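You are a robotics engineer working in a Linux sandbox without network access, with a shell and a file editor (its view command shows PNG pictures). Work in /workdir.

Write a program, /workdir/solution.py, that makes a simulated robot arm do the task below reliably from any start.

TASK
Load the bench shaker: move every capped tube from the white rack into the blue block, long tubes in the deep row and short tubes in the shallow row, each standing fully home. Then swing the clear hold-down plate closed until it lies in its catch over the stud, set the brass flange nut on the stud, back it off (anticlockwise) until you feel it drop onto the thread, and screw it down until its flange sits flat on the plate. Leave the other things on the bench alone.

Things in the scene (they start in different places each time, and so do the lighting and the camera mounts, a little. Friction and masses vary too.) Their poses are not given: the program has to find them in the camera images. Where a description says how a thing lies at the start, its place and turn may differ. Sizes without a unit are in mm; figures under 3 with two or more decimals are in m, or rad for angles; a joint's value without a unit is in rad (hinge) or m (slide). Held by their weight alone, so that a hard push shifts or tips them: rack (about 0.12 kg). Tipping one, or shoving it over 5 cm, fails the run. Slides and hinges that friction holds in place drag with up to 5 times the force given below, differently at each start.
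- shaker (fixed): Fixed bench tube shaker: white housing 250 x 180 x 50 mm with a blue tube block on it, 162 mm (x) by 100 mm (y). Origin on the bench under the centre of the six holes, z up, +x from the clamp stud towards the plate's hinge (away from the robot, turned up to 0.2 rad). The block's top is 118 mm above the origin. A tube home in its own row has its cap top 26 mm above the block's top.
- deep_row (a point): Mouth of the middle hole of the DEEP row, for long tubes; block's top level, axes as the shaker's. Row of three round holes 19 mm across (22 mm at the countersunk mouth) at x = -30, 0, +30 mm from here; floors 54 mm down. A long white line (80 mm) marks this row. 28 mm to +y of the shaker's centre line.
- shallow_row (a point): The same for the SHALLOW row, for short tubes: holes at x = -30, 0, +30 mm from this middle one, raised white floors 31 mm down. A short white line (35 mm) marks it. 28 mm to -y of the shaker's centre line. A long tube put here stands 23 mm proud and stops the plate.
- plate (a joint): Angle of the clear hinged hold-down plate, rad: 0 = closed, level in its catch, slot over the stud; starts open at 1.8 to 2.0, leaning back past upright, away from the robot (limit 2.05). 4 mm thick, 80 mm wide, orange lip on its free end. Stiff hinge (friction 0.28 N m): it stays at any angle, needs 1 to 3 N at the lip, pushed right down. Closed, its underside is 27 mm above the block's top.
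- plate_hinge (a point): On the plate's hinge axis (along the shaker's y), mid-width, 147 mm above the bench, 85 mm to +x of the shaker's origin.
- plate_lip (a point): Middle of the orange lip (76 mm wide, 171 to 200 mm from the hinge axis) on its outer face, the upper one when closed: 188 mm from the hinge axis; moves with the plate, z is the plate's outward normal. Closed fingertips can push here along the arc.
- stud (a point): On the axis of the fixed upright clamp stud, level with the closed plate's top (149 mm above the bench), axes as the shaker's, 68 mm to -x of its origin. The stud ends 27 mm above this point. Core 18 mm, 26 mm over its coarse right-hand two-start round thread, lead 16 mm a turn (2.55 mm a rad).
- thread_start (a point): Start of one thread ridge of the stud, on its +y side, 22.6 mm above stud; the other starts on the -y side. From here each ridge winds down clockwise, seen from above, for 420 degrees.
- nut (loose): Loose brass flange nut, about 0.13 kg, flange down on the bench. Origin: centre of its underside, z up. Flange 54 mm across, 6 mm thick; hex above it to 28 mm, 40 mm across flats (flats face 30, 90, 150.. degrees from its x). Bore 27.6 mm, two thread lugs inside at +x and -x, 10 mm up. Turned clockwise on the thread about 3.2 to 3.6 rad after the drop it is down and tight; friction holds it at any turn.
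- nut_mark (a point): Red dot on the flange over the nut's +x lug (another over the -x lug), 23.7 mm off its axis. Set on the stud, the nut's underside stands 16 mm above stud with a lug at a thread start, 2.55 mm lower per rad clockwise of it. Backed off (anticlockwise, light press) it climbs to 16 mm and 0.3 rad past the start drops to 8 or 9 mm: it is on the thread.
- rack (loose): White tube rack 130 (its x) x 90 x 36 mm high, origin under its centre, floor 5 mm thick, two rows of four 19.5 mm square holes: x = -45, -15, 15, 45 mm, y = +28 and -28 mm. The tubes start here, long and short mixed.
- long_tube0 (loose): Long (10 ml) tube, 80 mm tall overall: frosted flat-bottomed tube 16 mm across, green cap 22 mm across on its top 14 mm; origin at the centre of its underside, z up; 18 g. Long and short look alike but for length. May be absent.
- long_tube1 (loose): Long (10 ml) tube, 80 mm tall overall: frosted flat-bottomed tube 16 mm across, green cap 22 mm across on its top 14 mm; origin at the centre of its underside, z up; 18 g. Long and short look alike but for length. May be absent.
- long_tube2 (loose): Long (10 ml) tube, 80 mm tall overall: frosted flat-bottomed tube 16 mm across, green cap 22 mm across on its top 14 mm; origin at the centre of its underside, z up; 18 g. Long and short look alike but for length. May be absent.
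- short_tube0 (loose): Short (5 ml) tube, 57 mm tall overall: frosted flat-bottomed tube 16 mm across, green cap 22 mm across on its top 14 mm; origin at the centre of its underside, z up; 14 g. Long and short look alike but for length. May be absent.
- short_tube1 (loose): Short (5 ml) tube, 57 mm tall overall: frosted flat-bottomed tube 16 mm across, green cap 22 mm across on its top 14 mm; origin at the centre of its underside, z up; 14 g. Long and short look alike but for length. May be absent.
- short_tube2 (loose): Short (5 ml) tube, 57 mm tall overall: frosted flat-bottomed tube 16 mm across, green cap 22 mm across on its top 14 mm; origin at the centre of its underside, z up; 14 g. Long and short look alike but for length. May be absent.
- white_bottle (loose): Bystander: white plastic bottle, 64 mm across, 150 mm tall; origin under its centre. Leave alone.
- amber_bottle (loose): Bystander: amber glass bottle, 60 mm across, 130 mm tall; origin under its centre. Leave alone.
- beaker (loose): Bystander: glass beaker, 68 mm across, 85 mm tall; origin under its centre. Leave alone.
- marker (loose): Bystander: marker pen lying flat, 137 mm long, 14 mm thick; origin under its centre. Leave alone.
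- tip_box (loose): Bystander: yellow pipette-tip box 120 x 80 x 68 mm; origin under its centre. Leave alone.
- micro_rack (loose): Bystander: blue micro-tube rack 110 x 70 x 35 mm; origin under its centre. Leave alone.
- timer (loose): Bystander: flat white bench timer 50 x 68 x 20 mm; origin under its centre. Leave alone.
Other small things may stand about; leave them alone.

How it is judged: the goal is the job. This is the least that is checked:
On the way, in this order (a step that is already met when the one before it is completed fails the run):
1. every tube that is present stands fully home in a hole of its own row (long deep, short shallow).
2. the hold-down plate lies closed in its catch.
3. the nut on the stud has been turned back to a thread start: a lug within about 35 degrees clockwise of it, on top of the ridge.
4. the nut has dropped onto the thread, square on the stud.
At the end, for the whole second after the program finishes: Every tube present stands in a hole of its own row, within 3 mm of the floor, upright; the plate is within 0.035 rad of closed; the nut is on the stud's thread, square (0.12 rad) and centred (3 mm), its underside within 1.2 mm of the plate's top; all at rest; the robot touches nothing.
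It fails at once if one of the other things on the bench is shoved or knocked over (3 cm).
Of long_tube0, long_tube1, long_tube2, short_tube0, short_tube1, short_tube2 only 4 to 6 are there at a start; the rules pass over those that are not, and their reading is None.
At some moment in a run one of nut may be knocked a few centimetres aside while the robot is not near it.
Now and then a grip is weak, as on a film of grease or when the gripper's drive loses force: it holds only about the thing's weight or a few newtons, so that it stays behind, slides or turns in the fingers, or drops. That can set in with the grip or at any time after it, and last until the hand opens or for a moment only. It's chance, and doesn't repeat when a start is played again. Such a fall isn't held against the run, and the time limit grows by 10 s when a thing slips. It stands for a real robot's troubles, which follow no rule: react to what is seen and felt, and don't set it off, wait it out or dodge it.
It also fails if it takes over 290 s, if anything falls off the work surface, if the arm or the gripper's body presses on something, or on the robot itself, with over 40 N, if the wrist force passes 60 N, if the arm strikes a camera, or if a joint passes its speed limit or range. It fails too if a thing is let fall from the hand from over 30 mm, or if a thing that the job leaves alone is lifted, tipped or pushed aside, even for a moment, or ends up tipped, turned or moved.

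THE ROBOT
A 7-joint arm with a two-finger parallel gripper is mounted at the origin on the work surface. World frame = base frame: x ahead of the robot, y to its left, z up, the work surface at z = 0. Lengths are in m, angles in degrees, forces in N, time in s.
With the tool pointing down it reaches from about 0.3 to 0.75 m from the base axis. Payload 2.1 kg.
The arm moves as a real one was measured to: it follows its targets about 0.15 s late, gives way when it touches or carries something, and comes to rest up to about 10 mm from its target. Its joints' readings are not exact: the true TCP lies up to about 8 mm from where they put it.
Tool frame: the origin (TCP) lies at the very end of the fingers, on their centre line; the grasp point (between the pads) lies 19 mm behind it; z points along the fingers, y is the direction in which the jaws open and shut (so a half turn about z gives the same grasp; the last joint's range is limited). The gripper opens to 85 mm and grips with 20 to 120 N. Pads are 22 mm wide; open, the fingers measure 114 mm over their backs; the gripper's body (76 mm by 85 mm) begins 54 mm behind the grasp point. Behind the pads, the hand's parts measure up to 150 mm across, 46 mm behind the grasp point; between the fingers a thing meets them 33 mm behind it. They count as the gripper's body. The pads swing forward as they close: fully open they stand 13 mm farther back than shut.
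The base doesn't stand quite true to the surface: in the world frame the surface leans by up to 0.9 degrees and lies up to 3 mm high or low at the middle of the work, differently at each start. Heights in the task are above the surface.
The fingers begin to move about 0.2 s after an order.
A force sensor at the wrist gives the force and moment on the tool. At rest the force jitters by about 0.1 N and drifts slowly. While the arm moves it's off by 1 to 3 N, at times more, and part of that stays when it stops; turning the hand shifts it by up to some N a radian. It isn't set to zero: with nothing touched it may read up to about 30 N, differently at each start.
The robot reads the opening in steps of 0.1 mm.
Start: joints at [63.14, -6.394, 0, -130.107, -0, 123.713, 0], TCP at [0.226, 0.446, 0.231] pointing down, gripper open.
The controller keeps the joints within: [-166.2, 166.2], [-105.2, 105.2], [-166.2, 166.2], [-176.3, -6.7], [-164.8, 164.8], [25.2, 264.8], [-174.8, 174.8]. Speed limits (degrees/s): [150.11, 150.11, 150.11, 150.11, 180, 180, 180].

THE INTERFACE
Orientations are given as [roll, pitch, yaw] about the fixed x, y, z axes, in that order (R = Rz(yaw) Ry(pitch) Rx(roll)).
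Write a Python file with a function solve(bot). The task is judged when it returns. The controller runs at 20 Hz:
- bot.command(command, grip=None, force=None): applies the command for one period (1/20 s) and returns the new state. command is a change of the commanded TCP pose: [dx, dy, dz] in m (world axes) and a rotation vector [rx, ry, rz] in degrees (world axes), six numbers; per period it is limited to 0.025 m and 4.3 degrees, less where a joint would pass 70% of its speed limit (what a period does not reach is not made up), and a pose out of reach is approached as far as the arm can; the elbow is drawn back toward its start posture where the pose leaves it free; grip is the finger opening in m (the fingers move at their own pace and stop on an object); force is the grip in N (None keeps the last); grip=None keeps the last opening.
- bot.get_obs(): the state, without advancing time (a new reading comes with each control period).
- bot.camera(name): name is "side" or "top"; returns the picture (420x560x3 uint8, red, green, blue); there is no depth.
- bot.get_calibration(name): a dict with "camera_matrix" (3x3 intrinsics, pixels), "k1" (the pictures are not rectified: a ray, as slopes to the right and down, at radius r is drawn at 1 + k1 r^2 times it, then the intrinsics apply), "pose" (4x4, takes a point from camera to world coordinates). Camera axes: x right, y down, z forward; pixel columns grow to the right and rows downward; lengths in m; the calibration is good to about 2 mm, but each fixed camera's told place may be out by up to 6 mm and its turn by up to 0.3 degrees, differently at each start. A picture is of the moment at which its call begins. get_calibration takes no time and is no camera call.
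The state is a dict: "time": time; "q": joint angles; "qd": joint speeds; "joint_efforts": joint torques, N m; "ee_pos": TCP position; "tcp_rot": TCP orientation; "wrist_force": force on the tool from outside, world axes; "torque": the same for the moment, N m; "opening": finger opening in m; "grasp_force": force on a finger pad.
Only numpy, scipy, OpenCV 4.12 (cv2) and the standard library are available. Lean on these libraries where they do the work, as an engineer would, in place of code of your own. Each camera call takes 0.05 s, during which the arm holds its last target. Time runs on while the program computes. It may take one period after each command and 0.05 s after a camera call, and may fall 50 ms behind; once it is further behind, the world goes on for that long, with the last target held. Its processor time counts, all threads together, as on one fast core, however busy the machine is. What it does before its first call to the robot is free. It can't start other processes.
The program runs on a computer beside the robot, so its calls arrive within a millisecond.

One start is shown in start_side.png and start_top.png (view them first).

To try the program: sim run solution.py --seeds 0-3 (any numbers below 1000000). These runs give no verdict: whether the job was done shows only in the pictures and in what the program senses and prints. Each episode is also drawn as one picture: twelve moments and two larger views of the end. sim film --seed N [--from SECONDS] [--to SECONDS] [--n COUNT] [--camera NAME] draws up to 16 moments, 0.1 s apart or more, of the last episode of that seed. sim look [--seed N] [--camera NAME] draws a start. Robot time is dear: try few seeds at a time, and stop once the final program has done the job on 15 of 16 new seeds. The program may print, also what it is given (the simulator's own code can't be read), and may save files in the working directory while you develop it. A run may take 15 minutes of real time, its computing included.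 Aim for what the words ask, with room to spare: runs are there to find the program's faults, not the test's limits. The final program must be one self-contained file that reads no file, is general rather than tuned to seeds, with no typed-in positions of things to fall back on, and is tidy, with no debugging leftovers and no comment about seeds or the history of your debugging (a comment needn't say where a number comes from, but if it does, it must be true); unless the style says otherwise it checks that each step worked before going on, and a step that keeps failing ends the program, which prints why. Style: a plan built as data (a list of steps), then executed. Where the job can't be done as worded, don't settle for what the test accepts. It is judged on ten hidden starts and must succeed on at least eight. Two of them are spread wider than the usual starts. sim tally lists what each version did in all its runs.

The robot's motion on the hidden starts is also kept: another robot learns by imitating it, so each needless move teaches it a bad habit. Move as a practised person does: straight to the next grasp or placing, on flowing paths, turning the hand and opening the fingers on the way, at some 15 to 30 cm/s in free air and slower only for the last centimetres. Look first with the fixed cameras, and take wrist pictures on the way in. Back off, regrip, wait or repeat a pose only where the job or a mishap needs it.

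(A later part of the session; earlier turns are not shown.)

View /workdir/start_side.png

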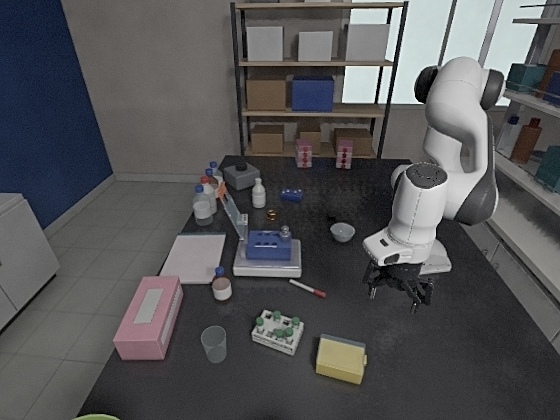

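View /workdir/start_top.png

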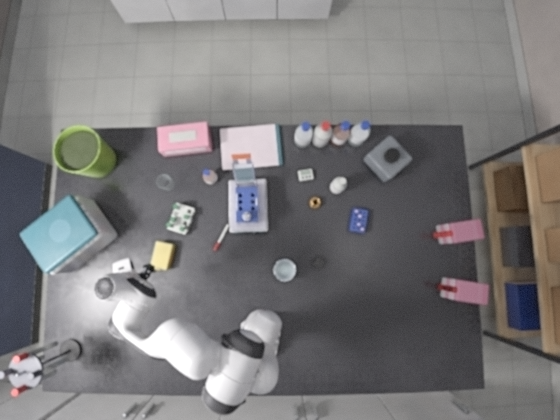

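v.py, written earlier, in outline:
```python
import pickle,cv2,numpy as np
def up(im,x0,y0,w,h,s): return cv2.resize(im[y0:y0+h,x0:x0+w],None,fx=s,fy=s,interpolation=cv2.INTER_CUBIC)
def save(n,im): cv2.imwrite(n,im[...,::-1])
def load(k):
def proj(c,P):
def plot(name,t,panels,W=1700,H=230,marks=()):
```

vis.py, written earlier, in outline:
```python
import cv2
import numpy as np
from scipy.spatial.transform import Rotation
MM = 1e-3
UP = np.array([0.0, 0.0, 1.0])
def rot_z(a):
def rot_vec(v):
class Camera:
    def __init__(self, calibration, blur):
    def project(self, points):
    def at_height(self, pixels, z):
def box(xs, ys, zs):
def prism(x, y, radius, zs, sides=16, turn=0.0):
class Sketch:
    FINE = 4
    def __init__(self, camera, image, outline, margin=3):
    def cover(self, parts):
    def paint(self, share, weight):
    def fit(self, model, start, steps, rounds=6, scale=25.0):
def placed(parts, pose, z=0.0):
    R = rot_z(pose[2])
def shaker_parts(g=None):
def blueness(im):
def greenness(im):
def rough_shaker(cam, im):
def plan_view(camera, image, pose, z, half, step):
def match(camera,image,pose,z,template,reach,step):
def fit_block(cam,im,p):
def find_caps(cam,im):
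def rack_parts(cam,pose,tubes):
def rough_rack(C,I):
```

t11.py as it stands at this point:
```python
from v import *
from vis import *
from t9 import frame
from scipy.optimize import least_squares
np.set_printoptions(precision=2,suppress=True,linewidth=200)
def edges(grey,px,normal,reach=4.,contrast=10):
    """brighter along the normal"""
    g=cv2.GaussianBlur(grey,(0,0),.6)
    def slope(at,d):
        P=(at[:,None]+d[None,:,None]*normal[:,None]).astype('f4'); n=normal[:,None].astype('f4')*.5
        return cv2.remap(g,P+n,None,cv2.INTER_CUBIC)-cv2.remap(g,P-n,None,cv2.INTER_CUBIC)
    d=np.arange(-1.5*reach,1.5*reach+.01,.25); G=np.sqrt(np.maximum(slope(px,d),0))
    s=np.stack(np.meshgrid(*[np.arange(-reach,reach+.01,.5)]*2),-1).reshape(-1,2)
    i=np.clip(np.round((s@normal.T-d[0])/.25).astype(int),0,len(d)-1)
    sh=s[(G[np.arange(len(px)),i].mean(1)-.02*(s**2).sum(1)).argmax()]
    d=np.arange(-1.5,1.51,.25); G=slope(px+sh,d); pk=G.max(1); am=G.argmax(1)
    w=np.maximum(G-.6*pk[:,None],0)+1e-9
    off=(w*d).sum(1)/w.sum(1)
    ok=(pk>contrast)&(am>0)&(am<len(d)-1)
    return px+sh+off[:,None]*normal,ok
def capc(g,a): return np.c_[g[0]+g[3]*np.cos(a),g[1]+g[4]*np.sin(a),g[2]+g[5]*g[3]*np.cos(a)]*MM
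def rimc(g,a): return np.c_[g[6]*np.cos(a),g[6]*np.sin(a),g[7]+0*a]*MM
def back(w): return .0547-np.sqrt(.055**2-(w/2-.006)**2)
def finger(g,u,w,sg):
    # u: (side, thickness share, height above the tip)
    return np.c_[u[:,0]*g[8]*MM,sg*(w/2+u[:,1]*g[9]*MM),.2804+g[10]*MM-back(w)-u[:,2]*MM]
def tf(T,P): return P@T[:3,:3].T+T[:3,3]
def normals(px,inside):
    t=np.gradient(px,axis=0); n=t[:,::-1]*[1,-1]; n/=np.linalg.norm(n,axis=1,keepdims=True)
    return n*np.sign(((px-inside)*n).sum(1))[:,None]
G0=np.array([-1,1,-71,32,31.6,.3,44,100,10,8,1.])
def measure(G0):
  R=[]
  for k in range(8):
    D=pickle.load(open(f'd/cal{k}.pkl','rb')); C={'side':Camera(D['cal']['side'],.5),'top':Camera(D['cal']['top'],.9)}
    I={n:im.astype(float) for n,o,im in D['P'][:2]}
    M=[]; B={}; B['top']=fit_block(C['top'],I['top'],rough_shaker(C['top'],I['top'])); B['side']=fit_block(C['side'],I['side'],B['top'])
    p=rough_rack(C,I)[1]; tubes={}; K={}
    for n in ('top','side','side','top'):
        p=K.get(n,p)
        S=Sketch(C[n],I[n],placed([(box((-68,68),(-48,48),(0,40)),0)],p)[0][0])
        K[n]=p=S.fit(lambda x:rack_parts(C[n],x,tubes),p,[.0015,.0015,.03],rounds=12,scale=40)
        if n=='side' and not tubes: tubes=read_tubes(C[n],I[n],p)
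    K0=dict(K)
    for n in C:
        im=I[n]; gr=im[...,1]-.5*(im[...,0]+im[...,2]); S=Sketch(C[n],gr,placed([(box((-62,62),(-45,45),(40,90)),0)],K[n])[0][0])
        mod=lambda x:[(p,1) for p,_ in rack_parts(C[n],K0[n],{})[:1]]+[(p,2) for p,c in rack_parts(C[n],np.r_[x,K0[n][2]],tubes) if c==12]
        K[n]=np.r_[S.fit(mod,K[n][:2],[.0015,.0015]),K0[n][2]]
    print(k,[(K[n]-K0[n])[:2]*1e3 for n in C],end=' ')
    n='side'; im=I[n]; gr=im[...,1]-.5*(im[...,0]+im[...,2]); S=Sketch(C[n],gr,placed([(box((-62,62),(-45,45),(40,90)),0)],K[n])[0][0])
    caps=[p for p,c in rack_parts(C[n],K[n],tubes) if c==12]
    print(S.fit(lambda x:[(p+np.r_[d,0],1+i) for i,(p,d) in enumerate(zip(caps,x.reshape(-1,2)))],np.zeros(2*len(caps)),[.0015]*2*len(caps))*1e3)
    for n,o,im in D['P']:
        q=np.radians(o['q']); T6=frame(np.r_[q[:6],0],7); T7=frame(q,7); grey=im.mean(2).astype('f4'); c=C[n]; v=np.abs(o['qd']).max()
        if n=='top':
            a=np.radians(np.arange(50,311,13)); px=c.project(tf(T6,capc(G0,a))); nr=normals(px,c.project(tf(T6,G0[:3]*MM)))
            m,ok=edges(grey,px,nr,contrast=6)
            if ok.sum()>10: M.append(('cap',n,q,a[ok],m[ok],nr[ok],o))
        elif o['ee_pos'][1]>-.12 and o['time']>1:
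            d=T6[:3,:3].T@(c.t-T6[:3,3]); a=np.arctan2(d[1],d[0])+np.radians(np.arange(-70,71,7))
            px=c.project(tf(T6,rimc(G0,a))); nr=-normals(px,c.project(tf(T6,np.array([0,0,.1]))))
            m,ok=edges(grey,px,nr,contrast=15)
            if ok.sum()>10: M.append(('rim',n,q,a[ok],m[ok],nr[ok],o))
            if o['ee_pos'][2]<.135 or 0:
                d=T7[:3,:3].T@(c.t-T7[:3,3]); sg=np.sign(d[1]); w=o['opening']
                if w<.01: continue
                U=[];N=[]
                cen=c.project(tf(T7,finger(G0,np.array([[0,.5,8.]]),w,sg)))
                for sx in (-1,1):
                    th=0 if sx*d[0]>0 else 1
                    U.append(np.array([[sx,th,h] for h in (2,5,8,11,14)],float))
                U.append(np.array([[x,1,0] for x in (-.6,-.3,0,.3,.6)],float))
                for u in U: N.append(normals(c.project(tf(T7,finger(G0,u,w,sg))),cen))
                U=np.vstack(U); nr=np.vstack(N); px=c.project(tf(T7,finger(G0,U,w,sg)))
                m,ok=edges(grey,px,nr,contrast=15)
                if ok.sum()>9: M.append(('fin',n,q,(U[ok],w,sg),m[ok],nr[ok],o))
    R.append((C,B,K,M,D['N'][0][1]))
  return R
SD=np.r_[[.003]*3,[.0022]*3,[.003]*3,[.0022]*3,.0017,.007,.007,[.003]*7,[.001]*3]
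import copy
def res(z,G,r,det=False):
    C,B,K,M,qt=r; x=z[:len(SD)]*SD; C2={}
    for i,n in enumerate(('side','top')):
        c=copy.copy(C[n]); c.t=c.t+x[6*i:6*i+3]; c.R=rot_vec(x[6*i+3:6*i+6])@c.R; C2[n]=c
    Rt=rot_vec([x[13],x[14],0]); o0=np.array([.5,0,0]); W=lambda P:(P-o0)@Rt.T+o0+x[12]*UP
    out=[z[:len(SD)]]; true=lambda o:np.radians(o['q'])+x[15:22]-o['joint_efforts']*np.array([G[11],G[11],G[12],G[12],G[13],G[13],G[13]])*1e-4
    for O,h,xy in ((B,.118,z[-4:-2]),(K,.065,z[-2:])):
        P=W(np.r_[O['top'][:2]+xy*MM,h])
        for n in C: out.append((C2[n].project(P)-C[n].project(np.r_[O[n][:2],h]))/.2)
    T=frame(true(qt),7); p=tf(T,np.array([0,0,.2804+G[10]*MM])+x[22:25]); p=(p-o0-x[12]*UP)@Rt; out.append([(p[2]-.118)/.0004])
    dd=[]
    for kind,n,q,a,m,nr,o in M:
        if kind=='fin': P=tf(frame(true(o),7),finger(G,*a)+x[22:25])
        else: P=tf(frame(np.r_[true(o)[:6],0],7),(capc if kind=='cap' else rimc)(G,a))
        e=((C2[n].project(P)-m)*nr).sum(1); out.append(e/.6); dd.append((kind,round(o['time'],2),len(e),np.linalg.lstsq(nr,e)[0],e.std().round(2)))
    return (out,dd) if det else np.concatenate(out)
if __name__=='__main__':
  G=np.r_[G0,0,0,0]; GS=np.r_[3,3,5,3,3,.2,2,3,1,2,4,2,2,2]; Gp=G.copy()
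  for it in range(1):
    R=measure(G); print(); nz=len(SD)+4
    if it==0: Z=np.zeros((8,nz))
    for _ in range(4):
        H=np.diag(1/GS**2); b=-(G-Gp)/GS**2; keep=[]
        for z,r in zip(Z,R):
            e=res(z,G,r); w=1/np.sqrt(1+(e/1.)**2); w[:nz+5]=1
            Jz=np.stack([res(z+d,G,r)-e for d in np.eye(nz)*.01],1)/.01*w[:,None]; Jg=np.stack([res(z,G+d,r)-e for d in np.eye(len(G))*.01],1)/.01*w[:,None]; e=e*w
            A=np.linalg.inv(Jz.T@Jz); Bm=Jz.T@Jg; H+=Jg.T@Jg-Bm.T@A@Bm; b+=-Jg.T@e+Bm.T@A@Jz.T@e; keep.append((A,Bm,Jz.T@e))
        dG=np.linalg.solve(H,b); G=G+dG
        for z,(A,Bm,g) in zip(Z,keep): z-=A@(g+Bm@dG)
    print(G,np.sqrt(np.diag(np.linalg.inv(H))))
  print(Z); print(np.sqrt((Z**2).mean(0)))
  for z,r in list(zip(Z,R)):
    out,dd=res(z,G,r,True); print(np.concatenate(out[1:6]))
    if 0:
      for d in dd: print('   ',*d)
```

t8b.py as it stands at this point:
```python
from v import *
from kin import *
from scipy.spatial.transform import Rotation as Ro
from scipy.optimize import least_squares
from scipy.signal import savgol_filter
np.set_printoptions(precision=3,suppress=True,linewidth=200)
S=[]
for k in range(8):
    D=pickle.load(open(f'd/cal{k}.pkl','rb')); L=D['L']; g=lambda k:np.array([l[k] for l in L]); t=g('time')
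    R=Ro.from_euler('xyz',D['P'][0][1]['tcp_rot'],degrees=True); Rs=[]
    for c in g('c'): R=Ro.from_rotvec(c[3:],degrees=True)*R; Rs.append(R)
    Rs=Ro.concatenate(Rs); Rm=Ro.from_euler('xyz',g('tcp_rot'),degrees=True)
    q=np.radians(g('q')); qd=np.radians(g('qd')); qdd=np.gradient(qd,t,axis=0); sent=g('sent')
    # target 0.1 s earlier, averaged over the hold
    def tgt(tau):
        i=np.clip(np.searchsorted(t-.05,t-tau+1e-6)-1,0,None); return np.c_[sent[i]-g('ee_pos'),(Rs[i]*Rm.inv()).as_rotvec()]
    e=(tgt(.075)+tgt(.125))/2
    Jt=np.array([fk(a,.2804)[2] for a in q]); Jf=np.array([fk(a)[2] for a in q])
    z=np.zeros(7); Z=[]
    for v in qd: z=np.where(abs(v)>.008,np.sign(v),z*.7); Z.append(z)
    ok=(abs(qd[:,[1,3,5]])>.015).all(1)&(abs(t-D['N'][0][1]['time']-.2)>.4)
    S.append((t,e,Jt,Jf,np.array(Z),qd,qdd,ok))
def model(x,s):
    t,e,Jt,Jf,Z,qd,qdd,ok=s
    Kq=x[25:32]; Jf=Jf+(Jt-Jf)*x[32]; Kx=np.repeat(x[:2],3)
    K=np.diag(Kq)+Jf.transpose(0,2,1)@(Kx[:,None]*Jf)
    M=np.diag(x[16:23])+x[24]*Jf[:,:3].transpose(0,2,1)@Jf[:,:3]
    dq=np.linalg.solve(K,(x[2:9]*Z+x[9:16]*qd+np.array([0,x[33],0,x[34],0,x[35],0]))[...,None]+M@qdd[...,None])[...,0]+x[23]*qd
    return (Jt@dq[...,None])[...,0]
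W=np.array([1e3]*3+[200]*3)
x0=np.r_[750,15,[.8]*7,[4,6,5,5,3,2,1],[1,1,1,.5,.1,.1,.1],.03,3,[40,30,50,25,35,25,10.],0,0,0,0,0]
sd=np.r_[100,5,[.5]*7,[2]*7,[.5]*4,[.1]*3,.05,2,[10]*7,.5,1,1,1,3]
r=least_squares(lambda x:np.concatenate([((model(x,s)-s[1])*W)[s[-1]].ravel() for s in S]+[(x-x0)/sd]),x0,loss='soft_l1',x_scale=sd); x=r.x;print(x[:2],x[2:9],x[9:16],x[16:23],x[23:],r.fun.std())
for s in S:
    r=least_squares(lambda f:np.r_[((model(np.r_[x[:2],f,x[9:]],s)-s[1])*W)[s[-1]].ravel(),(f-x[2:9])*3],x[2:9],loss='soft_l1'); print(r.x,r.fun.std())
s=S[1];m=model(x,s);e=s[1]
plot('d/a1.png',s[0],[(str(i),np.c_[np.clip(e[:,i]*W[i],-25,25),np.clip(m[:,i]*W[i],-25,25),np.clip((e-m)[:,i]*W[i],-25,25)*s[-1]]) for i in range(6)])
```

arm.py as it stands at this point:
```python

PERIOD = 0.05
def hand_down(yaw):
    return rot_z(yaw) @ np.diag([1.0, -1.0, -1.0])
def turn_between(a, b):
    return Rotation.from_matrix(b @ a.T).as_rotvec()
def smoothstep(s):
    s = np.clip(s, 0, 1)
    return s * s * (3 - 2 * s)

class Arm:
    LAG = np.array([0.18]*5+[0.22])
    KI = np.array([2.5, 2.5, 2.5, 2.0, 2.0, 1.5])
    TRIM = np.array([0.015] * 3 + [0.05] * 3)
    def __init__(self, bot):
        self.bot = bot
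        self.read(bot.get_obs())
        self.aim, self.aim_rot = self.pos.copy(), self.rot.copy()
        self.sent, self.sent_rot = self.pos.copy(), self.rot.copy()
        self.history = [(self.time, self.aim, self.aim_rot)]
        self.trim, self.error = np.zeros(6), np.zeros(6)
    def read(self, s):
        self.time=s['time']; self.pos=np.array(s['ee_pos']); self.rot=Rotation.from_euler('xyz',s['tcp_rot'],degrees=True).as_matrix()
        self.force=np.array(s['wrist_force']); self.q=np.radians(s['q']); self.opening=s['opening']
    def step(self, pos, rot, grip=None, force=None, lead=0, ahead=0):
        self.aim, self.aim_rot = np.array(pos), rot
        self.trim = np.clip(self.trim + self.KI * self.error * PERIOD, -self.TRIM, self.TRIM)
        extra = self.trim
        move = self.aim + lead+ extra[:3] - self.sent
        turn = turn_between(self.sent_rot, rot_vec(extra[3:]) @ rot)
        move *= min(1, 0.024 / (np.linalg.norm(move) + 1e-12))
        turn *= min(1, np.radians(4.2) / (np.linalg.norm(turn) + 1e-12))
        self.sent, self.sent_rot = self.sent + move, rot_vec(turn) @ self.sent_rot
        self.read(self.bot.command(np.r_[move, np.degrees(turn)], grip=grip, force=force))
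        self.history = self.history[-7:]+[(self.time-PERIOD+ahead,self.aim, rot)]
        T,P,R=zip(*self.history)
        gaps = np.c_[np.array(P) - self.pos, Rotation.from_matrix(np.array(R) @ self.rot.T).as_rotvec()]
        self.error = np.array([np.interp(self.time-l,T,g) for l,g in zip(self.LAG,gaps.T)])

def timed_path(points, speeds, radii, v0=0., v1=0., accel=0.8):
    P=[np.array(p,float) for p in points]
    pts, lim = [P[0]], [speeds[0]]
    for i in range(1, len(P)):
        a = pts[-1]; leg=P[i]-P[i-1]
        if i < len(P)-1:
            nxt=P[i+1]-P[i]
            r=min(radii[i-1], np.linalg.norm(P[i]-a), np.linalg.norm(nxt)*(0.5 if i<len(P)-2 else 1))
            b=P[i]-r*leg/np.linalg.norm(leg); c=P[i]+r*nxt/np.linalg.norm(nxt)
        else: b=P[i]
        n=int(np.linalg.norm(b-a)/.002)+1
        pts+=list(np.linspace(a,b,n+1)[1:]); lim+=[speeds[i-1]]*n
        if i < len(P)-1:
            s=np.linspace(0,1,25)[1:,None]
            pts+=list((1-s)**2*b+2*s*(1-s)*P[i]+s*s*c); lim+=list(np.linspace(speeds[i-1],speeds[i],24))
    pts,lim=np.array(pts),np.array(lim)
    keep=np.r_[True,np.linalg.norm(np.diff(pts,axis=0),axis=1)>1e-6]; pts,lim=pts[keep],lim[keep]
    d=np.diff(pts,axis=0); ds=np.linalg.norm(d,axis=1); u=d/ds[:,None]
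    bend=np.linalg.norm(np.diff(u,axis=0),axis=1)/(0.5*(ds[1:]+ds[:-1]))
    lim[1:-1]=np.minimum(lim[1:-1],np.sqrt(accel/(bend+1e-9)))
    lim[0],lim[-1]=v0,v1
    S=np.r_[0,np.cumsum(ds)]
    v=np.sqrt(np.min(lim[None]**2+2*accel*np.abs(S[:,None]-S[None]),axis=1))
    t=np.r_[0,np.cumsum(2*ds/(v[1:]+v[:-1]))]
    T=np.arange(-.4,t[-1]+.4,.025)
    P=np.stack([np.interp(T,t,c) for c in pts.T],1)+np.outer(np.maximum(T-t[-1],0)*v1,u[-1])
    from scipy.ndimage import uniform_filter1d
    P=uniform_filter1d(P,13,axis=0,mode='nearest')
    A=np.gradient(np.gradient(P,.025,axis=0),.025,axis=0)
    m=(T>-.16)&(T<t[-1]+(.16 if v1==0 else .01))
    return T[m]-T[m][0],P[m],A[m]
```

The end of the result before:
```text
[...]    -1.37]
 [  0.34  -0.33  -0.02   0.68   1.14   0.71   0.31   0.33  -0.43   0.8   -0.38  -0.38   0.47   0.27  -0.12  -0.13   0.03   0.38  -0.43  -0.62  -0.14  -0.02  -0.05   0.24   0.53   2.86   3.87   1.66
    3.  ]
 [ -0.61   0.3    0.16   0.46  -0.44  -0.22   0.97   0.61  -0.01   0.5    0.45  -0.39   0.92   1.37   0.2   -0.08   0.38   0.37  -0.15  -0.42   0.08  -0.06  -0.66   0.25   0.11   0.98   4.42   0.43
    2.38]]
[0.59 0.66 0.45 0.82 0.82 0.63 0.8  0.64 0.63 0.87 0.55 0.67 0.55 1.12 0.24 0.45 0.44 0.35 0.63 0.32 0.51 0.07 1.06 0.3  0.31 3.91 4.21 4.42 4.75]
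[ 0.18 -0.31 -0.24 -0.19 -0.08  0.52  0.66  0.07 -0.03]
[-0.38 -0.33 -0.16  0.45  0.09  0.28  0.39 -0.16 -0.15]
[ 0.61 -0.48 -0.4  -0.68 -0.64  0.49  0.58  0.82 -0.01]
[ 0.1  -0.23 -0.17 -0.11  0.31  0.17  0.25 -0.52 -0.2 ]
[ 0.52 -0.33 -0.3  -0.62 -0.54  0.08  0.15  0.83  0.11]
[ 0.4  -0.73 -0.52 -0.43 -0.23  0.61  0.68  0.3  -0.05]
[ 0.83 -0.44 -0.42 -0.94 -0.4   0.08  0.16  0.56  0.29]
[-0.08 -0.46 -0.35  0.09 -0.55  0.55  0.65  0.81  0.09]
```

```bash
cd /workdir; python3 - <<'E'
s=open('t11.py').read()
s=s.replace("c.R=rot_vec(x[6*i+3:6*i+6])@c.R;","c.R=rot_vec(x[6*i+3:6*i+6])@c.R; c.K=c.K.copy(); c.K[[0,1],[0,1]]*=1+G[14+4*i]*1e-3; c.K[:2,2]+=G[15+4*i:17+4*i]; c.k1=c.k1+G[17+4*i]*1e-3;").replace("G=np.r_[G0,0,0,0]","G=np.r_[G0,0,0,0,[0]*8]").replace("4,2,2,2]","4,2,2,2,[4,1,1,10]*2]")
open('t12.py','w').write(s)
E
python3 t12.py | tail -28
```

```text
7 [array([-0. , -1.4]), array([ 0.01, -1.53])] [ 0.14  0.51  0.73  0.22  0.05 -1.4  -0.02 -0.84 -0.56  0.53]

[ -0.23   1.7  -67.79  32.27  31.59   0.31  44.02  98.15   9.76   7.64   0.59   1.26   2.08   1.19  -1.85  -0.26   0.23   0.17   3.36  -0.12  -0.09   2.01] [0.7  0.54 2.38 0.26 0.08 0.02 0.26 0.93 0.16 0.65 0.93 0.27 0.71 1.88 2.09 0.34 0.3  8.67 1.91 0.34 0.33 2.21]
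[[  0.26   0.29   0.1   -0.84  -0.69  -0.09  -1.18  -0.09  -0.88  -0.54   0.59   0.87   0.47   1.32  -0.16  -0.85   0.62  -0.06  -0.62  -0.02  -0.57  -0.05  -0.62  -0.14   0.13  -6.25  -1.12  -7.8
   -5.22]
 [ -0.4    0.12  -0.05  -0.1   -0.83   0.46   0.69  -1.41   0.48  -1.62  -0.7   -0.47  -0.43   0.92   0.31   0.02  -0.03  -0.35  -0.73   0.37  -0.09  -0.07  -1.76  -0.37  -0.24   3.73  -9.31   4.48
  -12.26]
 [ -1.24  -0.37   0.87  -0.61   1.32  -0.6   -1.36  -0.55  -0.87   0.55   0.8    0.34   0.1    0.67  -0.09  -0.4    0.21   0.12   0.21  -0.21   0.56   0.02   0.64  -0.59  -0.08  -6.87   0.32  -8.65
   -1.72]
 [  0.12  -1.4   -0.77   1.26  -0.08   0.66  -0.47   0.26  -0.25   1.34  -0.41  -0.04  -0.95   0.35   0.25  -0.22   0.74  -0.14   0.69   0.18  -0.89  -0.12  -1.81   0.07  -0.6   -0.33   4.76   0.31
    3.46]
 [  0.09   0.5    0.07  -0.92  -0.81  -0.93   0.7   -0.19   0.83   0.08  -0.5    1.22   0.05   0.15   0.03  -0.52   0.45  -0.51  -0.99  -0.17  -0.48  -0.06  -0.7   -0.05   0.26   4.15   0.08   2.03
   -0.97]
 [  0.21   0.68  -0.02  -0.48  -0.    -0.5   -0.03  -0.37   0.41   0.03  -0.15   0.88  -0.23   1.12  -0.17  -0.5   -0.26  -0.57  -0.73  -0.07  -0.52  -0.07  -0.84   0.43  -0.18   0.79  -0.01  -0.67
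   -2.18]
 [  0.49  -0.63  -0.18   0.91   1.29   0.87   0.26   0.36  -0.2    0.93  -0.4   -0.37   0.45  -0.    -0.09  -0.09  -0.02   0.34  -0.43  -0.61  -0.12  -0.02   0.01   0.27   0.52   2.45   3.36   1.35
    2.25]
 [ -0.43   0.01  -0.04   0.64  -0.34  -0.07   0.89   0.62   0.22   0.62   0.45  -0.36   0.91   1.1    0.12  -0.05   0.36   0.34  -0.13  -0.44   0.06  -0.06  -0.63   0.29   0.15   0.66   3.78   0.18
    1.54]]
[0.53 0.64 0.42 0.79 0.82 0.6  0.81 0.62 0.59 0.88 0.54 0.67 0.55 0.84 0.18 0.43 0.41 0.35 0.63 0.32 0.49 0.07 1.05 0.32 0.32 3.95 4.13 4.5  5.07]
[ 0.24 -0.16 -0.14 -0.26  0.02  0.42  0.51 -0.07 -0.03]
[-0.27 -0.15 -0.06  0.31  0.04  0.19  0.27 -0.07 -0.18]
[ 0.65 -0.33 -0.3  -0.73 -0.54  0.35  0.43  0.69 -0.  ]
[ 0.23 -0.05 -0.06 -0.27  0.23  0.09  0.13 -0.39 -0.22]
[ 0.62 -0.19 -0.21 -0.75 -0.55 -0.04 -0.    0.84  0.11]
[ 0.4  -0.57 -0.42 -0.43 -0.15  0.48  0.53  0.19 -0.05]
[ 0.85 -0.3  -0.32 -0.97 -0.32 -0.05  0.01  0.45  0.3 ]
[ 0.04 -0.35 -0.27 -0.05 -0.57  0.41  0.49  0.84  0.12]
```

```bash
cd /workdir; cat > t13.py <<'E'
from v import *
from vis import *
np.set_printoptions(precision=2,suppress=True,linewidth=200)
def nut_parts(cam,x):
    P=[(prism(0,0,27,(0,6),24),1),(prism(0,0,23.1,(6,28),6),2),(prism(0,0,23.1,(28,),6),3),(prism(0,0,13.8,(28,)),4)]
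    return placed(P,x)
out=[]
for k in range(12):
    D=load(k); C={'side':Camera(D['side_cal'],0.5),'top':Camera(D['top_cal'],0.9)}
    I={n:np.mean(D[n],0) for n in C}
    im=I['top']; m=((im[...,0]-im[...,2])>25)&(im[...,1]-im[...,2]>12)
    n,lab,st,cen=cv2.connectedComponentsWithStats(m.astype('u1'))
    P=C['top'].at_height(cen,.012)
    j=[i for i in range(1,n) if 30<st[i,4]<160 and P[i,1]<-.1 and np.hypot(*P[i,:2])<.72 and P[i,0]>.2][0]
    p=P[j][:2]; res={}
    for n in ('top','side'):
        for it in range(2):
            S=Sketch(C[n],I[n],placed([(prism(0,0,27,(0,28)),0)],np.r_[p,0])[0][0],margin=2)
            p=S.fit(lambda x:nut_parts(C[n],np.r_[x,0]),p,[.0015]*2,scale=40)
        res[n]=p
        cost=[]
        for a in np.radians(np.arange(0,60,5)):
            S.fit(lambda x:nut_parts(C[n],np.r_[x,a]),p,[.0015]*2,rounds=3,scale=40); cost.append(S.misfit)
        cost=np.array(cost); h=-(cost*np.exp(6j*np.radians(np.arange(0,60,5)))).mean()
        # red
        pt=S.patch.reshape(-1,3); u,s,vt=np.linalg.svd(pt[S.mask],full_matrices=False); d=vt[2]*-np.sign(vt[2][1])
        red=(I[n]@d).astype('f4')
        v=plan_view(C[n],red,np.r_[p,0],.006,45,.001); X,Y=np.meshgrid(*[np.arange(-45,46)]*2); rr=np.hypot(X,Y); w=np.exp(-((rr-24)/6)**2); z=(v*w*np.exp(2j*np.arctan2(Y,X))).sum()/w.sum()
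        g=plan_view(C[n],I[n].mean(2),np.r_[p,0],.018,45,.001); w=np.exp(-((rr-10)/4)**2); z2=(g*w*np.exp(2j*np.arctan2(Y,X))).sum()/w.sum()
        print(k,n,p*1e3,'hex %.0f %.3f'%(np.degrees(np.angle(h))/6%60,abs(h)*100),'red %.0f %.2f'%(np.degrees(np.angle(z))/2%180,abs(z)),'lug %.0f %.2f'%(np.degrees(np.angle(z2))/2%180,abs(z2)))
        out.append(cv2.resize(np.clip(128+v*25,0,255),(273,273)))
save('d/a1.png',np.dstack([np.vstack([np.hstack(out[i:i+6]) for i in range(0,24,6)])]*3).astype('u1'))
E
python3 t13.py
```

View /workdir/d/a1.png

```text
0 top [ 577.4  -291.57] hex 14 0.059 red 38 0.29 lug 124 4.50
0 side [ 570.5  -287.33] hex 35 0.112 red 12 0.36 lug 151 4.93
1 top [ 500.34 -334.11] hex 5 0.081 red 111 0.15 lug 37 8.54
1 side [ 504.28 -345.4 ] hex 35 0.141 red 161 0.15 lug 7 16.05
2 top [ 446.16 -399.27] hex 40 0.113 red 129 0.08 lug 76 6.13
2 side [ 449.86 -381.59] hex 41 0.083 red 7 0.16 lug 5 10.39
3 top [ 390.9  -311.37] hex 41 0.076 red 105 0.12 lug 72 6.55
3 side [ 389.54 -306.38] hex 30 0.025 red 153 0.07 lug 2 1.79
4 top [ 474.7  -217.02] hex 17 0.198 red 18 0.22 lug 108 11.62
4 side [ 480.77 -214.95] hex 8 0.043 red 6 0.22 lug 81 2.03
5 top [ 396.12 -383.83] hex 27 0.030 red 148 0.21 lug 23 2.69
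5 side [ 398.52 -374.52] hex 60 0.092 red 3 0.38 lug 9 15.18
6 top [ 511.86 -248.41] hex 60 0.044 red 10 0.09 lug 110 2.46
6 side [ 511.49 -248.72] hex 31 0.075 red 18 0.28 lug 1 2.40
7 top [ 429.86 -293.7 ] hex 49 0.053 red 154 0.10 lug 43 0.84
7 side [ 432.45 -290.24] hex 40 0.065 red 166 0.42 lug 114 3.14
8 top [ 447.81 -171.87] hex 46 0.077 red 96 0.09 lug 100 3.78
8 side [ 445.5  -178.13] hex 42 0.030 red 31 0.36 lug 171 7.80
9 top [ 450.16 -259.34] hex 1 0.091 red 177 0.21 lug 83 5.42
9 side [ 446.95 -270.66] hex 57 0.052 red 176 0.34 lug 163 6.67
10 top [ 540.05 -375.96] hex 58 0.094 red 47 0.14 lug 92 10.39
10 side [ 541.61 -364.12] hex 6 0.031 red 179 0.22 lug 3 7.65
11 top [ 577.72 -345.76] hex 48 0.024 red 25 0.11 lug 29 1.51
11 side [ 593.67 -350.63] hex 48 0.092 red 43 0.16 lug 20 2.65
```

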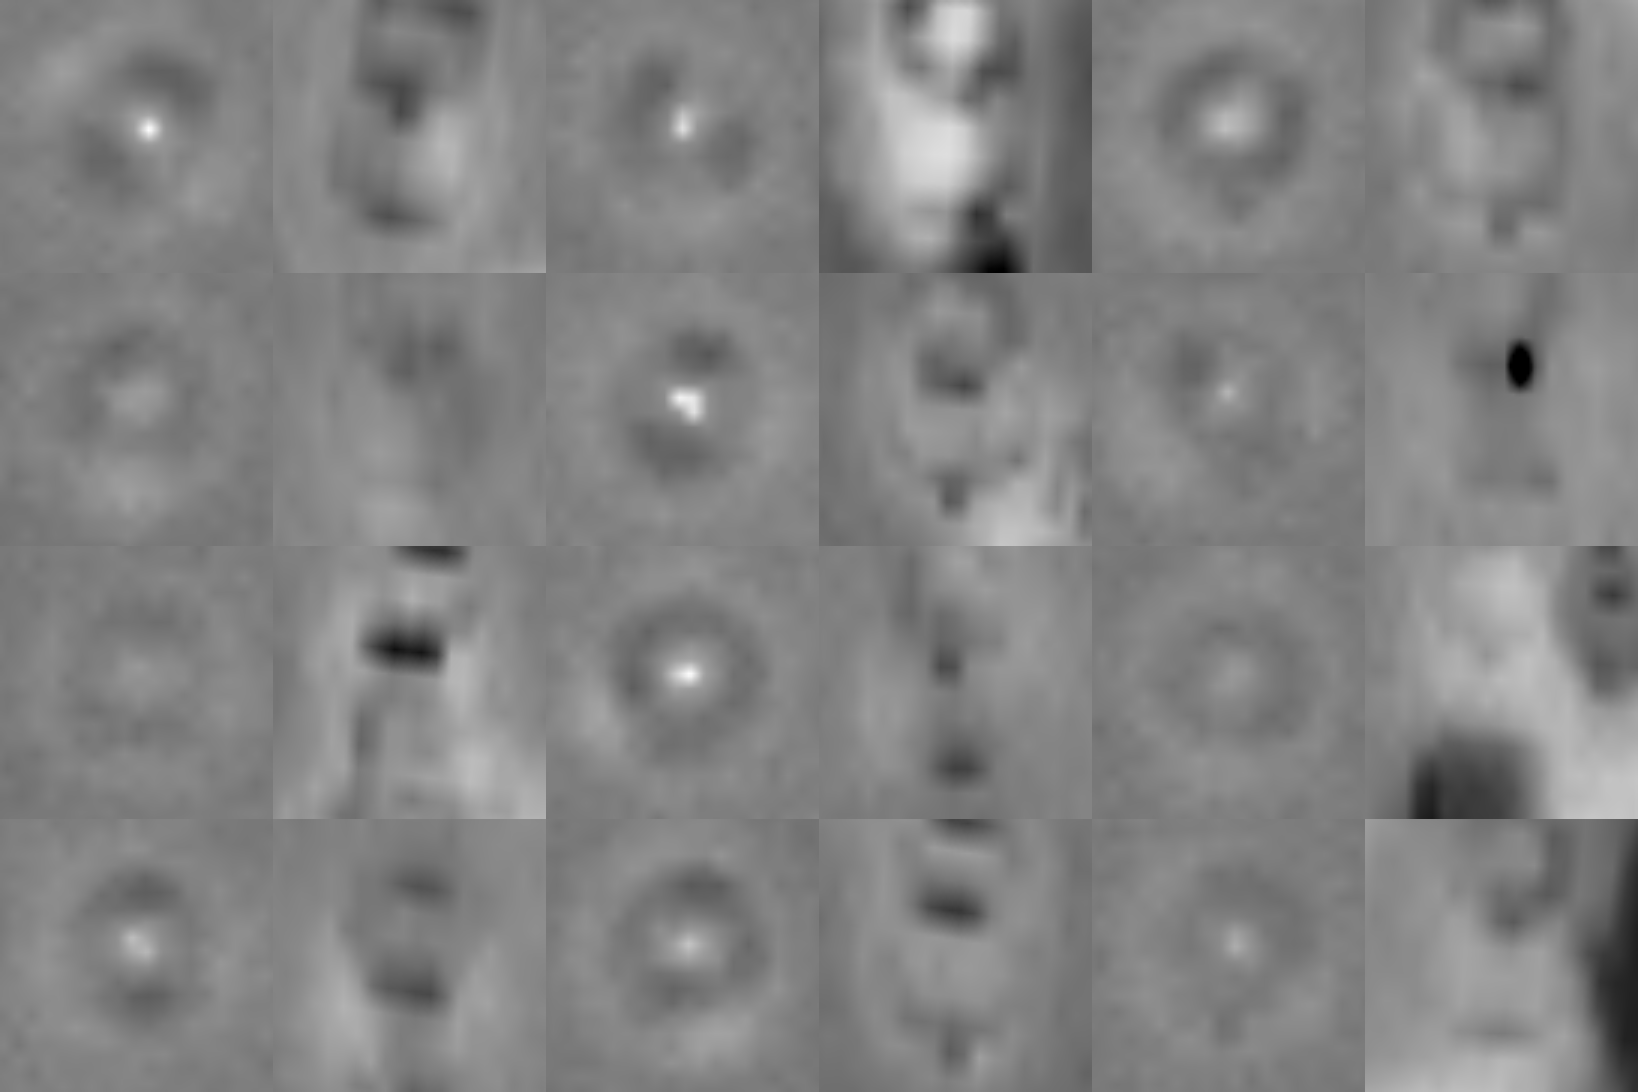

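```bash
cd /workdir; sed -i 's/\[10\]\*7,.5,1,1,1,3\]/[8,8,8,8,8,8,.1],.001,1,1,1,3]/; s/\[1,1,1,.5,.1,.1,.1\],.03,3/[0,.7,0,0,0,0,0],.03,3/; s/\[.5\]\*4,\[.1\]\*3/[.001,.5],[.001]*5/' t8b.py; python3 t8b.py | head -1
```

```text
[671.946   1.261] [0.94  1.325 0.265 0.524 0.135 0.619 0.192] [3.624 3.782 3.909 3.19  0.252 0.898 0.779] [-0.     0.827  0.    -0.     0.     0.001  0.   ] [ 0.049  3.769 34.493 23.22  49.426 14.623  6.107 26.507 10.012  0.    -0.631  0.146  0.098  0.   ] 0.918454085172351
```

```bash
cd /workdir; cat > solution.py <<'E'
"""Load the bench shaker: tubes into the block, plate closed, flange nut screwed down.

Positions are in the bench frame: the base frame, levelled to the bench's surface. The Survey
keeps that frame true for both cameras and for the hand, by watching the wrist as it works.
"""
from collections import deque, namedtuple
from functools import partial

import cv2
import numpy as np
from scipy.ndimage import uniform_filter1d
from scipy.spatial.transform import Rotation

cv2.setNumThreads(1)

MM = 1e-3
DEG = np.pi / 180
PERIOD = 0.05
UP = np.array([0.0, 0.0, 1.0])

# Sizes of the things. Lists of holes and the arguments of box() and prism() are in mm.
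LONG, SHORT = 0.080, 0.057
CAP_WIDTH, CAP_HEIGHT = 0.022, 0.014
RACK_FLOOR = 0.005
RACK_HOLES = [(x, y) for y in (28, -28) for x in (-45, -15, 15, 45)]
BLOCK_TOP = 0.118
SEATED_TOP = BLOCK_TOP + 0.026
BLOCK_HOLES = {LONG: [(0, 28), (30, 28), (-30, 28)], SHORT: [(0, -28), (30, -28), (-30, -28)]}
HINGE = np.array([0.085, 0.0, 0.147])
PLATE_LENGTH, PLATE_TOP = 0.200, 0.149
STUD = np.array([-0.068, 0.0, PLATE_TOP])
STUD_HEIGHT = 0.027
NUT_FLATS = 0.040
THREAD_LEAD = 0.00255  # per radian

# How things are held.
PAD_HALF_WIDTH = 0.011
TUBE_OPENING, TUBE_GRIP, TUBE_BITE = 0.038, 40.0, 0.017  # bite: fingertips below the cap's top
NUT_OPENING, NUT_GRIP, NUT_TIPS = 0.058, 60.0, 0.011  # tips: fingertips above the underside


class Mishap(Exception):
    """A step did not work; it may be tried again."""


# ---------------------------------------------------------------- geometry

def rot_z(angle):
    c, s = np.cos(angle), np.sin(angle)
    return np.array([[c, -s, 0], [s, c, 0], [0, 0, 1.0]])


def rot_vec(vector):
    return cv2.Rodrigues(np.asarray(vector, float))[0]


def turn_between(start, end):
    return Rotation.from_matrix(end @ start.T).as_rotvec()


def hand_down(yaw, lean=0.0):
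    """Tool orientation with the fingers down, their tips leaning towards the yaw's direction."""
    return rot_z(yaw) @ rot_vec([0, -lean, 0]) @ np.diag([1.0, -1.0, -1.0])


def yaw_of(rot):
    return np.arctan2(rot[1, 0], rot[0, 0])


def wrap(angle, period=2 * np.pi):
    return (angle + period / 2) % period - period / 2


def smoothstep(s):
    s = np.clip(s, 0, 1)
    return s * s * (3 - 2 * s)


def at_z(point, z):
    return np.array([point[0], point[1], z])


def place(pose, points):
    """Points of a thing that stands on the bench at pose (x, y, yaw)."""
    return np.asarray(points, float) @ rot_z(pose[2]).T + at_z(pose, 0)


def carry(frame, points):
    return np.asarray(points) @ frame[:3, :3].T + frame[:3, 3]


def box(xs, ys, zs):
    return np.array([(x, y, z) for x in xs for y in ys for z in zs], float) * MM


def prism(x, y, radius, zs, sides=16):
    a = np.arange(sides) * 2 * np.pi / sides
    return np.vstack([np.c_[x + radius * np.cos(a), y + radius * np.sin(a), np.full(sides, z)]
                      for z in zs]) * MM


# Link offset, link length and twist of each joint (modified Denavit-Hartenberg).
LINKS = [(0, 0.333, 0), (0, 0, -90), (0, 0.316, 90), (0.0825, 0, 90),
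         (-0.0825, 0.384, -90), (0, 0, 90), (0.088, 0, 90)]
LINK_FRAMES = np.array([[[1, 0, 0, a],
                         [0, np.cos(t * DEG), -np.sin(t * DEG), -d * np.sin(t * DEG)],
                         [0, np.sin(t * DEG), np.cos(t * DEG), d * np.cos(t * DEG)],
                         [0, 0, 0, 1]] for a, d, t in LINKS])
FLANGE, TOOL = 0.107, 0.2804  # along the last joint's axis


def joint_frames(q):
    turns = np.tile(np.eye(4), (7, 1, 1))
    turns[:, 0, 0] = turns[:, 1, 1] = np.cos(q)
    turns[:, 1, 0], turns[:, 0, 1] = np.sin(q), -np.sin(q)
    frames = LINK_FRAMES @ turns
    for i in range(1, 7):
        frames[i] = frames[i - 1] @ frames[i]
    return frames


def jacobian(frames, along):
    axes, origins = frames[:, :3, 2], frames[:, :3, 3]
    return np.vstack([np.cross(axes, origins[6] + along * axes[6] - origins).T, axes.T])


def pad_setback(opening):
    """How far the fingertips stand behind the TCP at this opening."""
    return 0.0547 - np.sqrt(0.055 ** 2 - (opening / 2 - 0.006) ** 2)


# ---------------------------------------------------------------- pictures

class Camera:
    def __init__(self, name, matrix, k1, rot, pos):
        self.name, self.matrix, self.k1, self.rot, self.pos = name, matrix, k1, rot, pos
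        self.blur = {"side": 0.5, "top": 0.9}[name]  # pixels

    def project(self, points):
        local = (np.asarray(points) - self.pos) @ self.rot
        slope = local[..., :2] / local[..., 2:]
        slope = slope * (1 + self.k1 * (slope ** 2).sum(-1, keepdims=True))
        return slope * np.diag(self.matrix)[:2] + self.matrix[:2, 2]

    def at_height(self, pixels, z):
        pixels = np.asarray(pixels, float)
        slope = cv2.undistortPoints(pixels.reshape(-1, 1, 2), self.matrix, np.array([self.k1, 0, 0, 0]))[:, 0]
        ray = np.c_[slope, np.ones(len(slope))] @ self.rot.T
        return (self.pos + ray * (z - self.pos[2]) / ray[:, 2:]).reshape(pixels.shape[:-1] + (3,))

    def plan_view(self, image, pose, z, half, step):
        """The picture as a map of the plane at height z, in the axes of pose."""
        x, y = np.meshgrid(*[np.arange(-half, half + 1) * step] * 2)
        pixels = self.project(place(pose, np.dstack([x, y, np.full_like(x, z)])))
        return cv2.remap(np.float32(image), np.float32(pixels), None, cv2.INTER_LINEAR)

    def match(self, image, pose, z, template, reach, step):
        """Score and pose of the best shift of a plan-view template."""
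        view = self.plan_view(image, pose, z, len(template) // 2 + reach, step)
        _, score, _, at = cv2.minMaxLoc(cv2.matchTemplate(view, template, cv2.TM_CCOEFF_NORMED))
        return score, pose + rot_z(pose[2]) @ [(at[0] - reach) * step, (at[1] - reach) * step, 0]

    def blobs(self, mask, z):
        """(centre, area, points) on the plane at height z of each blob within the arm's reach."""
        count, labels, stats, centres = cv2.connectedComponentsWithStats(np.uint8(mask))
        found = []
        for i, centre in enumerate(self.at_height(centres, z)):
            if i and stats[i, 4] >= 6 and centre[0] > 0.15 and 0.25 < np.hypot(*centre[:2]) < 0.82:
                left, top, width, height = stats[i, :4]
                pixels = np.argwhere(labels[top:top + height, left:left + width] == i)[:, ::-1] + (left, top)
                cell = self.at_height(centres[i] + np.eye(2), z) - centre
                found.append((centre, stats[i, 4] * abs(np.linalg.det(cell[:, :2])), self.at_height(pixels, z)))
        return found


class Sketch:
    """Compares a patch of a picture with a drawing made of convex parts, to a fraction of a pixel.

    A part is (points, paint). Later parts cover earlier ones, paint 0 is the background, and the
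    colour of each paint is taken from the picture, so the lighting does not matter.
    """
    FINE = 4

    def __init__(self, camera, image, outline, margin=3):
        self.camera = camera
        pixels = camera.project(outline)
        size = np.array(image.shape[1::-1])
        self.corner = np.clip(np.floor(pixels.min(0)) - margin, 0, size - 2).astype(int)
        far = np.clip(np.ceil(pixels.max(0)) + margin + 1, self.corner + 2, size).astype(int)
        patch = np.float32(image[self.corner[1]:far[1], self.corner[0]:far[0]])
        h, w = self.shape = patch.shape[:2]
        mask = np.zeros((h, w), np.uint8)
        cv2.fillConvexPoly(mask, cv2.convexHull(np.int32(np.round(pixels - self.corner))), 1)
        self.mask = cv2.dilate(mask, np.ones((2 * margin + 1,) * 2, np.uint8)).ravel() > 0
        self.cell = np.kron(np.arange(h * w).reshape(h, w), np.ones((self.FINE,) * 2, int)).ravel()
        self.seen = patch.reshape(h * w, -1)[self.mask]
        self.misfit = None

    def cover(self, parts):
        """The share of each paint in each pixel."""
        h, w = self.shape
        canvas = np.zeros((h * self.FINE, w * self.FINE), np.uint8)
        pixels = self.camera.project(np.vstack([points for points, _ in parts])) - self.corner
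        pixels = np.int32(np.round(((pixels + 0.5) * self.FINE - 0.5) * 16))
        at = 0
        for points, paint in parts:
            cv2.fillConvexPoly(canvas, cv2.convexHull(pixels[at:at + len(points)]), paint, shift=4)
            at += len(points)
        n = max(paint for _, paint in parts) + 1
        share = np.float32(np.bincount(self.cell * n + canvas.ravel(), minlength=h * w * n))
        share = cv2.GaussianBlur(share.reshape(h, w, n), (0, 0), self.camera.blur)
        return share.reshape(h * w, n)[self.mask] / self.FINE ** 2

    def fit(self, draw, start, steps, rounds=8, outlier=30.0):
        """The parameters with which draw(parameters) looks most like the patch."""
        x, steps = np.array(start, float), np.array(steps)
        weight = np.ones(len(self.seen))
        for _ in range(rounds):
            share = self.cover(draw(x))
            for _ in range(2):
                weighted = share.T * weight
                colours = np.linalg.solve(weighted @ share + 1e-3 * np.eye(len(weighted)), weighted @ self.seen)
                error = self.seen - share @ colours
                weight = 1 / (1 + (error ** 2).mean(1) / outlier ** 2)
            root = np.sqrt(weight)[:, None]
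            slope = np.array([((self.cover(draw(x + d)) - self.cover(draw(x - d))) @ colours * root).ravel() / 2
                              for d in np.diag(steps)])
            move = np.linalg.solve(slope @ slope.T + 10 * np.eye(len(x)), slope @ (error * root).ravel())
            x += np.clip(1.2 * move, -3, 3) * steps
            if np.abs(move).max() < 0.07:
                break
        self.misfit = np.mean(1 - weight)
        return x


def placed(parts, pose):
    return [(place(pose, points), paint) for points, paint in parts]


def greenness(image):
    return image[..., 1] - 0.5 * (image[..., 0] + image[..., 2])


def is_green(image):
    return (image[..., 1] - image[..., 2] > 12) & (image[..., 1] - image[..., 0] > 22)


def edge_shift(image, pixels, normals, contrast, reach=5.0):
    """Shift, and its covariance, that lays an outline on an edge which brightens along its normals."""
    grey = cv2.GaussianBlur(cv2.cvtColor(image, cv2.COLOR_RGB2GRAY), (0, 0), 0.6)
    half = np.float32(normals[:, None] / 2)

    def rise(centres, offsets):
        at = np.float32(centres[:, None] + offsets[:, None] * normals[:, None])
        return cv2.remap(grey, at + half, None, cv2.INTER_CUBIC) - cv2.remap(grey, at - half, None, cv2.INTER_CUBIC)

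    wide = np.arange(-1.5 * reach, 1.5 * reach + 0.01, 0.25)
    strength = np.sqrt(np.maximum(rise(pixels, wide), 0))
    shifts = np.dstack(np.meshgrid(*[np.arange(-reach, reach + 0.01, 0.5)] * 2)).reshape(-1, 2)
    index = np.round((shifts @ normals.T - wide[0]) / 0.25).astype(int)
    rough = shifts[np.argmax(strength[np.arange(len(pixels)), index].mean(1) - 0.02 * (shifts ** 2).sum(1))]

    near = np.arange(-1.5, 1.51, 0.25)
    profile = rise(pixels + rough, near)
    peak = profile.max(1)
    clear = (peak > contrast) & (np.abs(near[profile.argmax(1)]) < 1.4)
    if clear.mean() < 0.6:
        return None
    crest = np.maximum(profile - 0.6 * peak[:, None], 0)[clear]
    offset, normals = crest @ near / crest.sum(1), normals[clear]
    shift = np.zeros(2)
    for _ in range(5):
        weight = 1 / (1 + ((offset - normals @ shift) / 0.4) ** 2)
        information = (normals.T * weight) @ normals + 1e-3 * np.eye(2)
        shift = np.linalg.solve(information, (normals.T * weight) @ offset)
    return rough + shift, 0.5 ** 2 * np.linalg.inv(information) + 0.25 ** 2 * np.eye(2)


def outward_normals(pixels, inside):
    normals = np.gradient(pixels, axis=0)[:, ::-1] * [1, -1]
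    normals /= np.linalg.norm(normals, axis=1, keepdims=True)
    return normals * np.sign(((pixels - inside) * normals).sum(1, keepdims=True))


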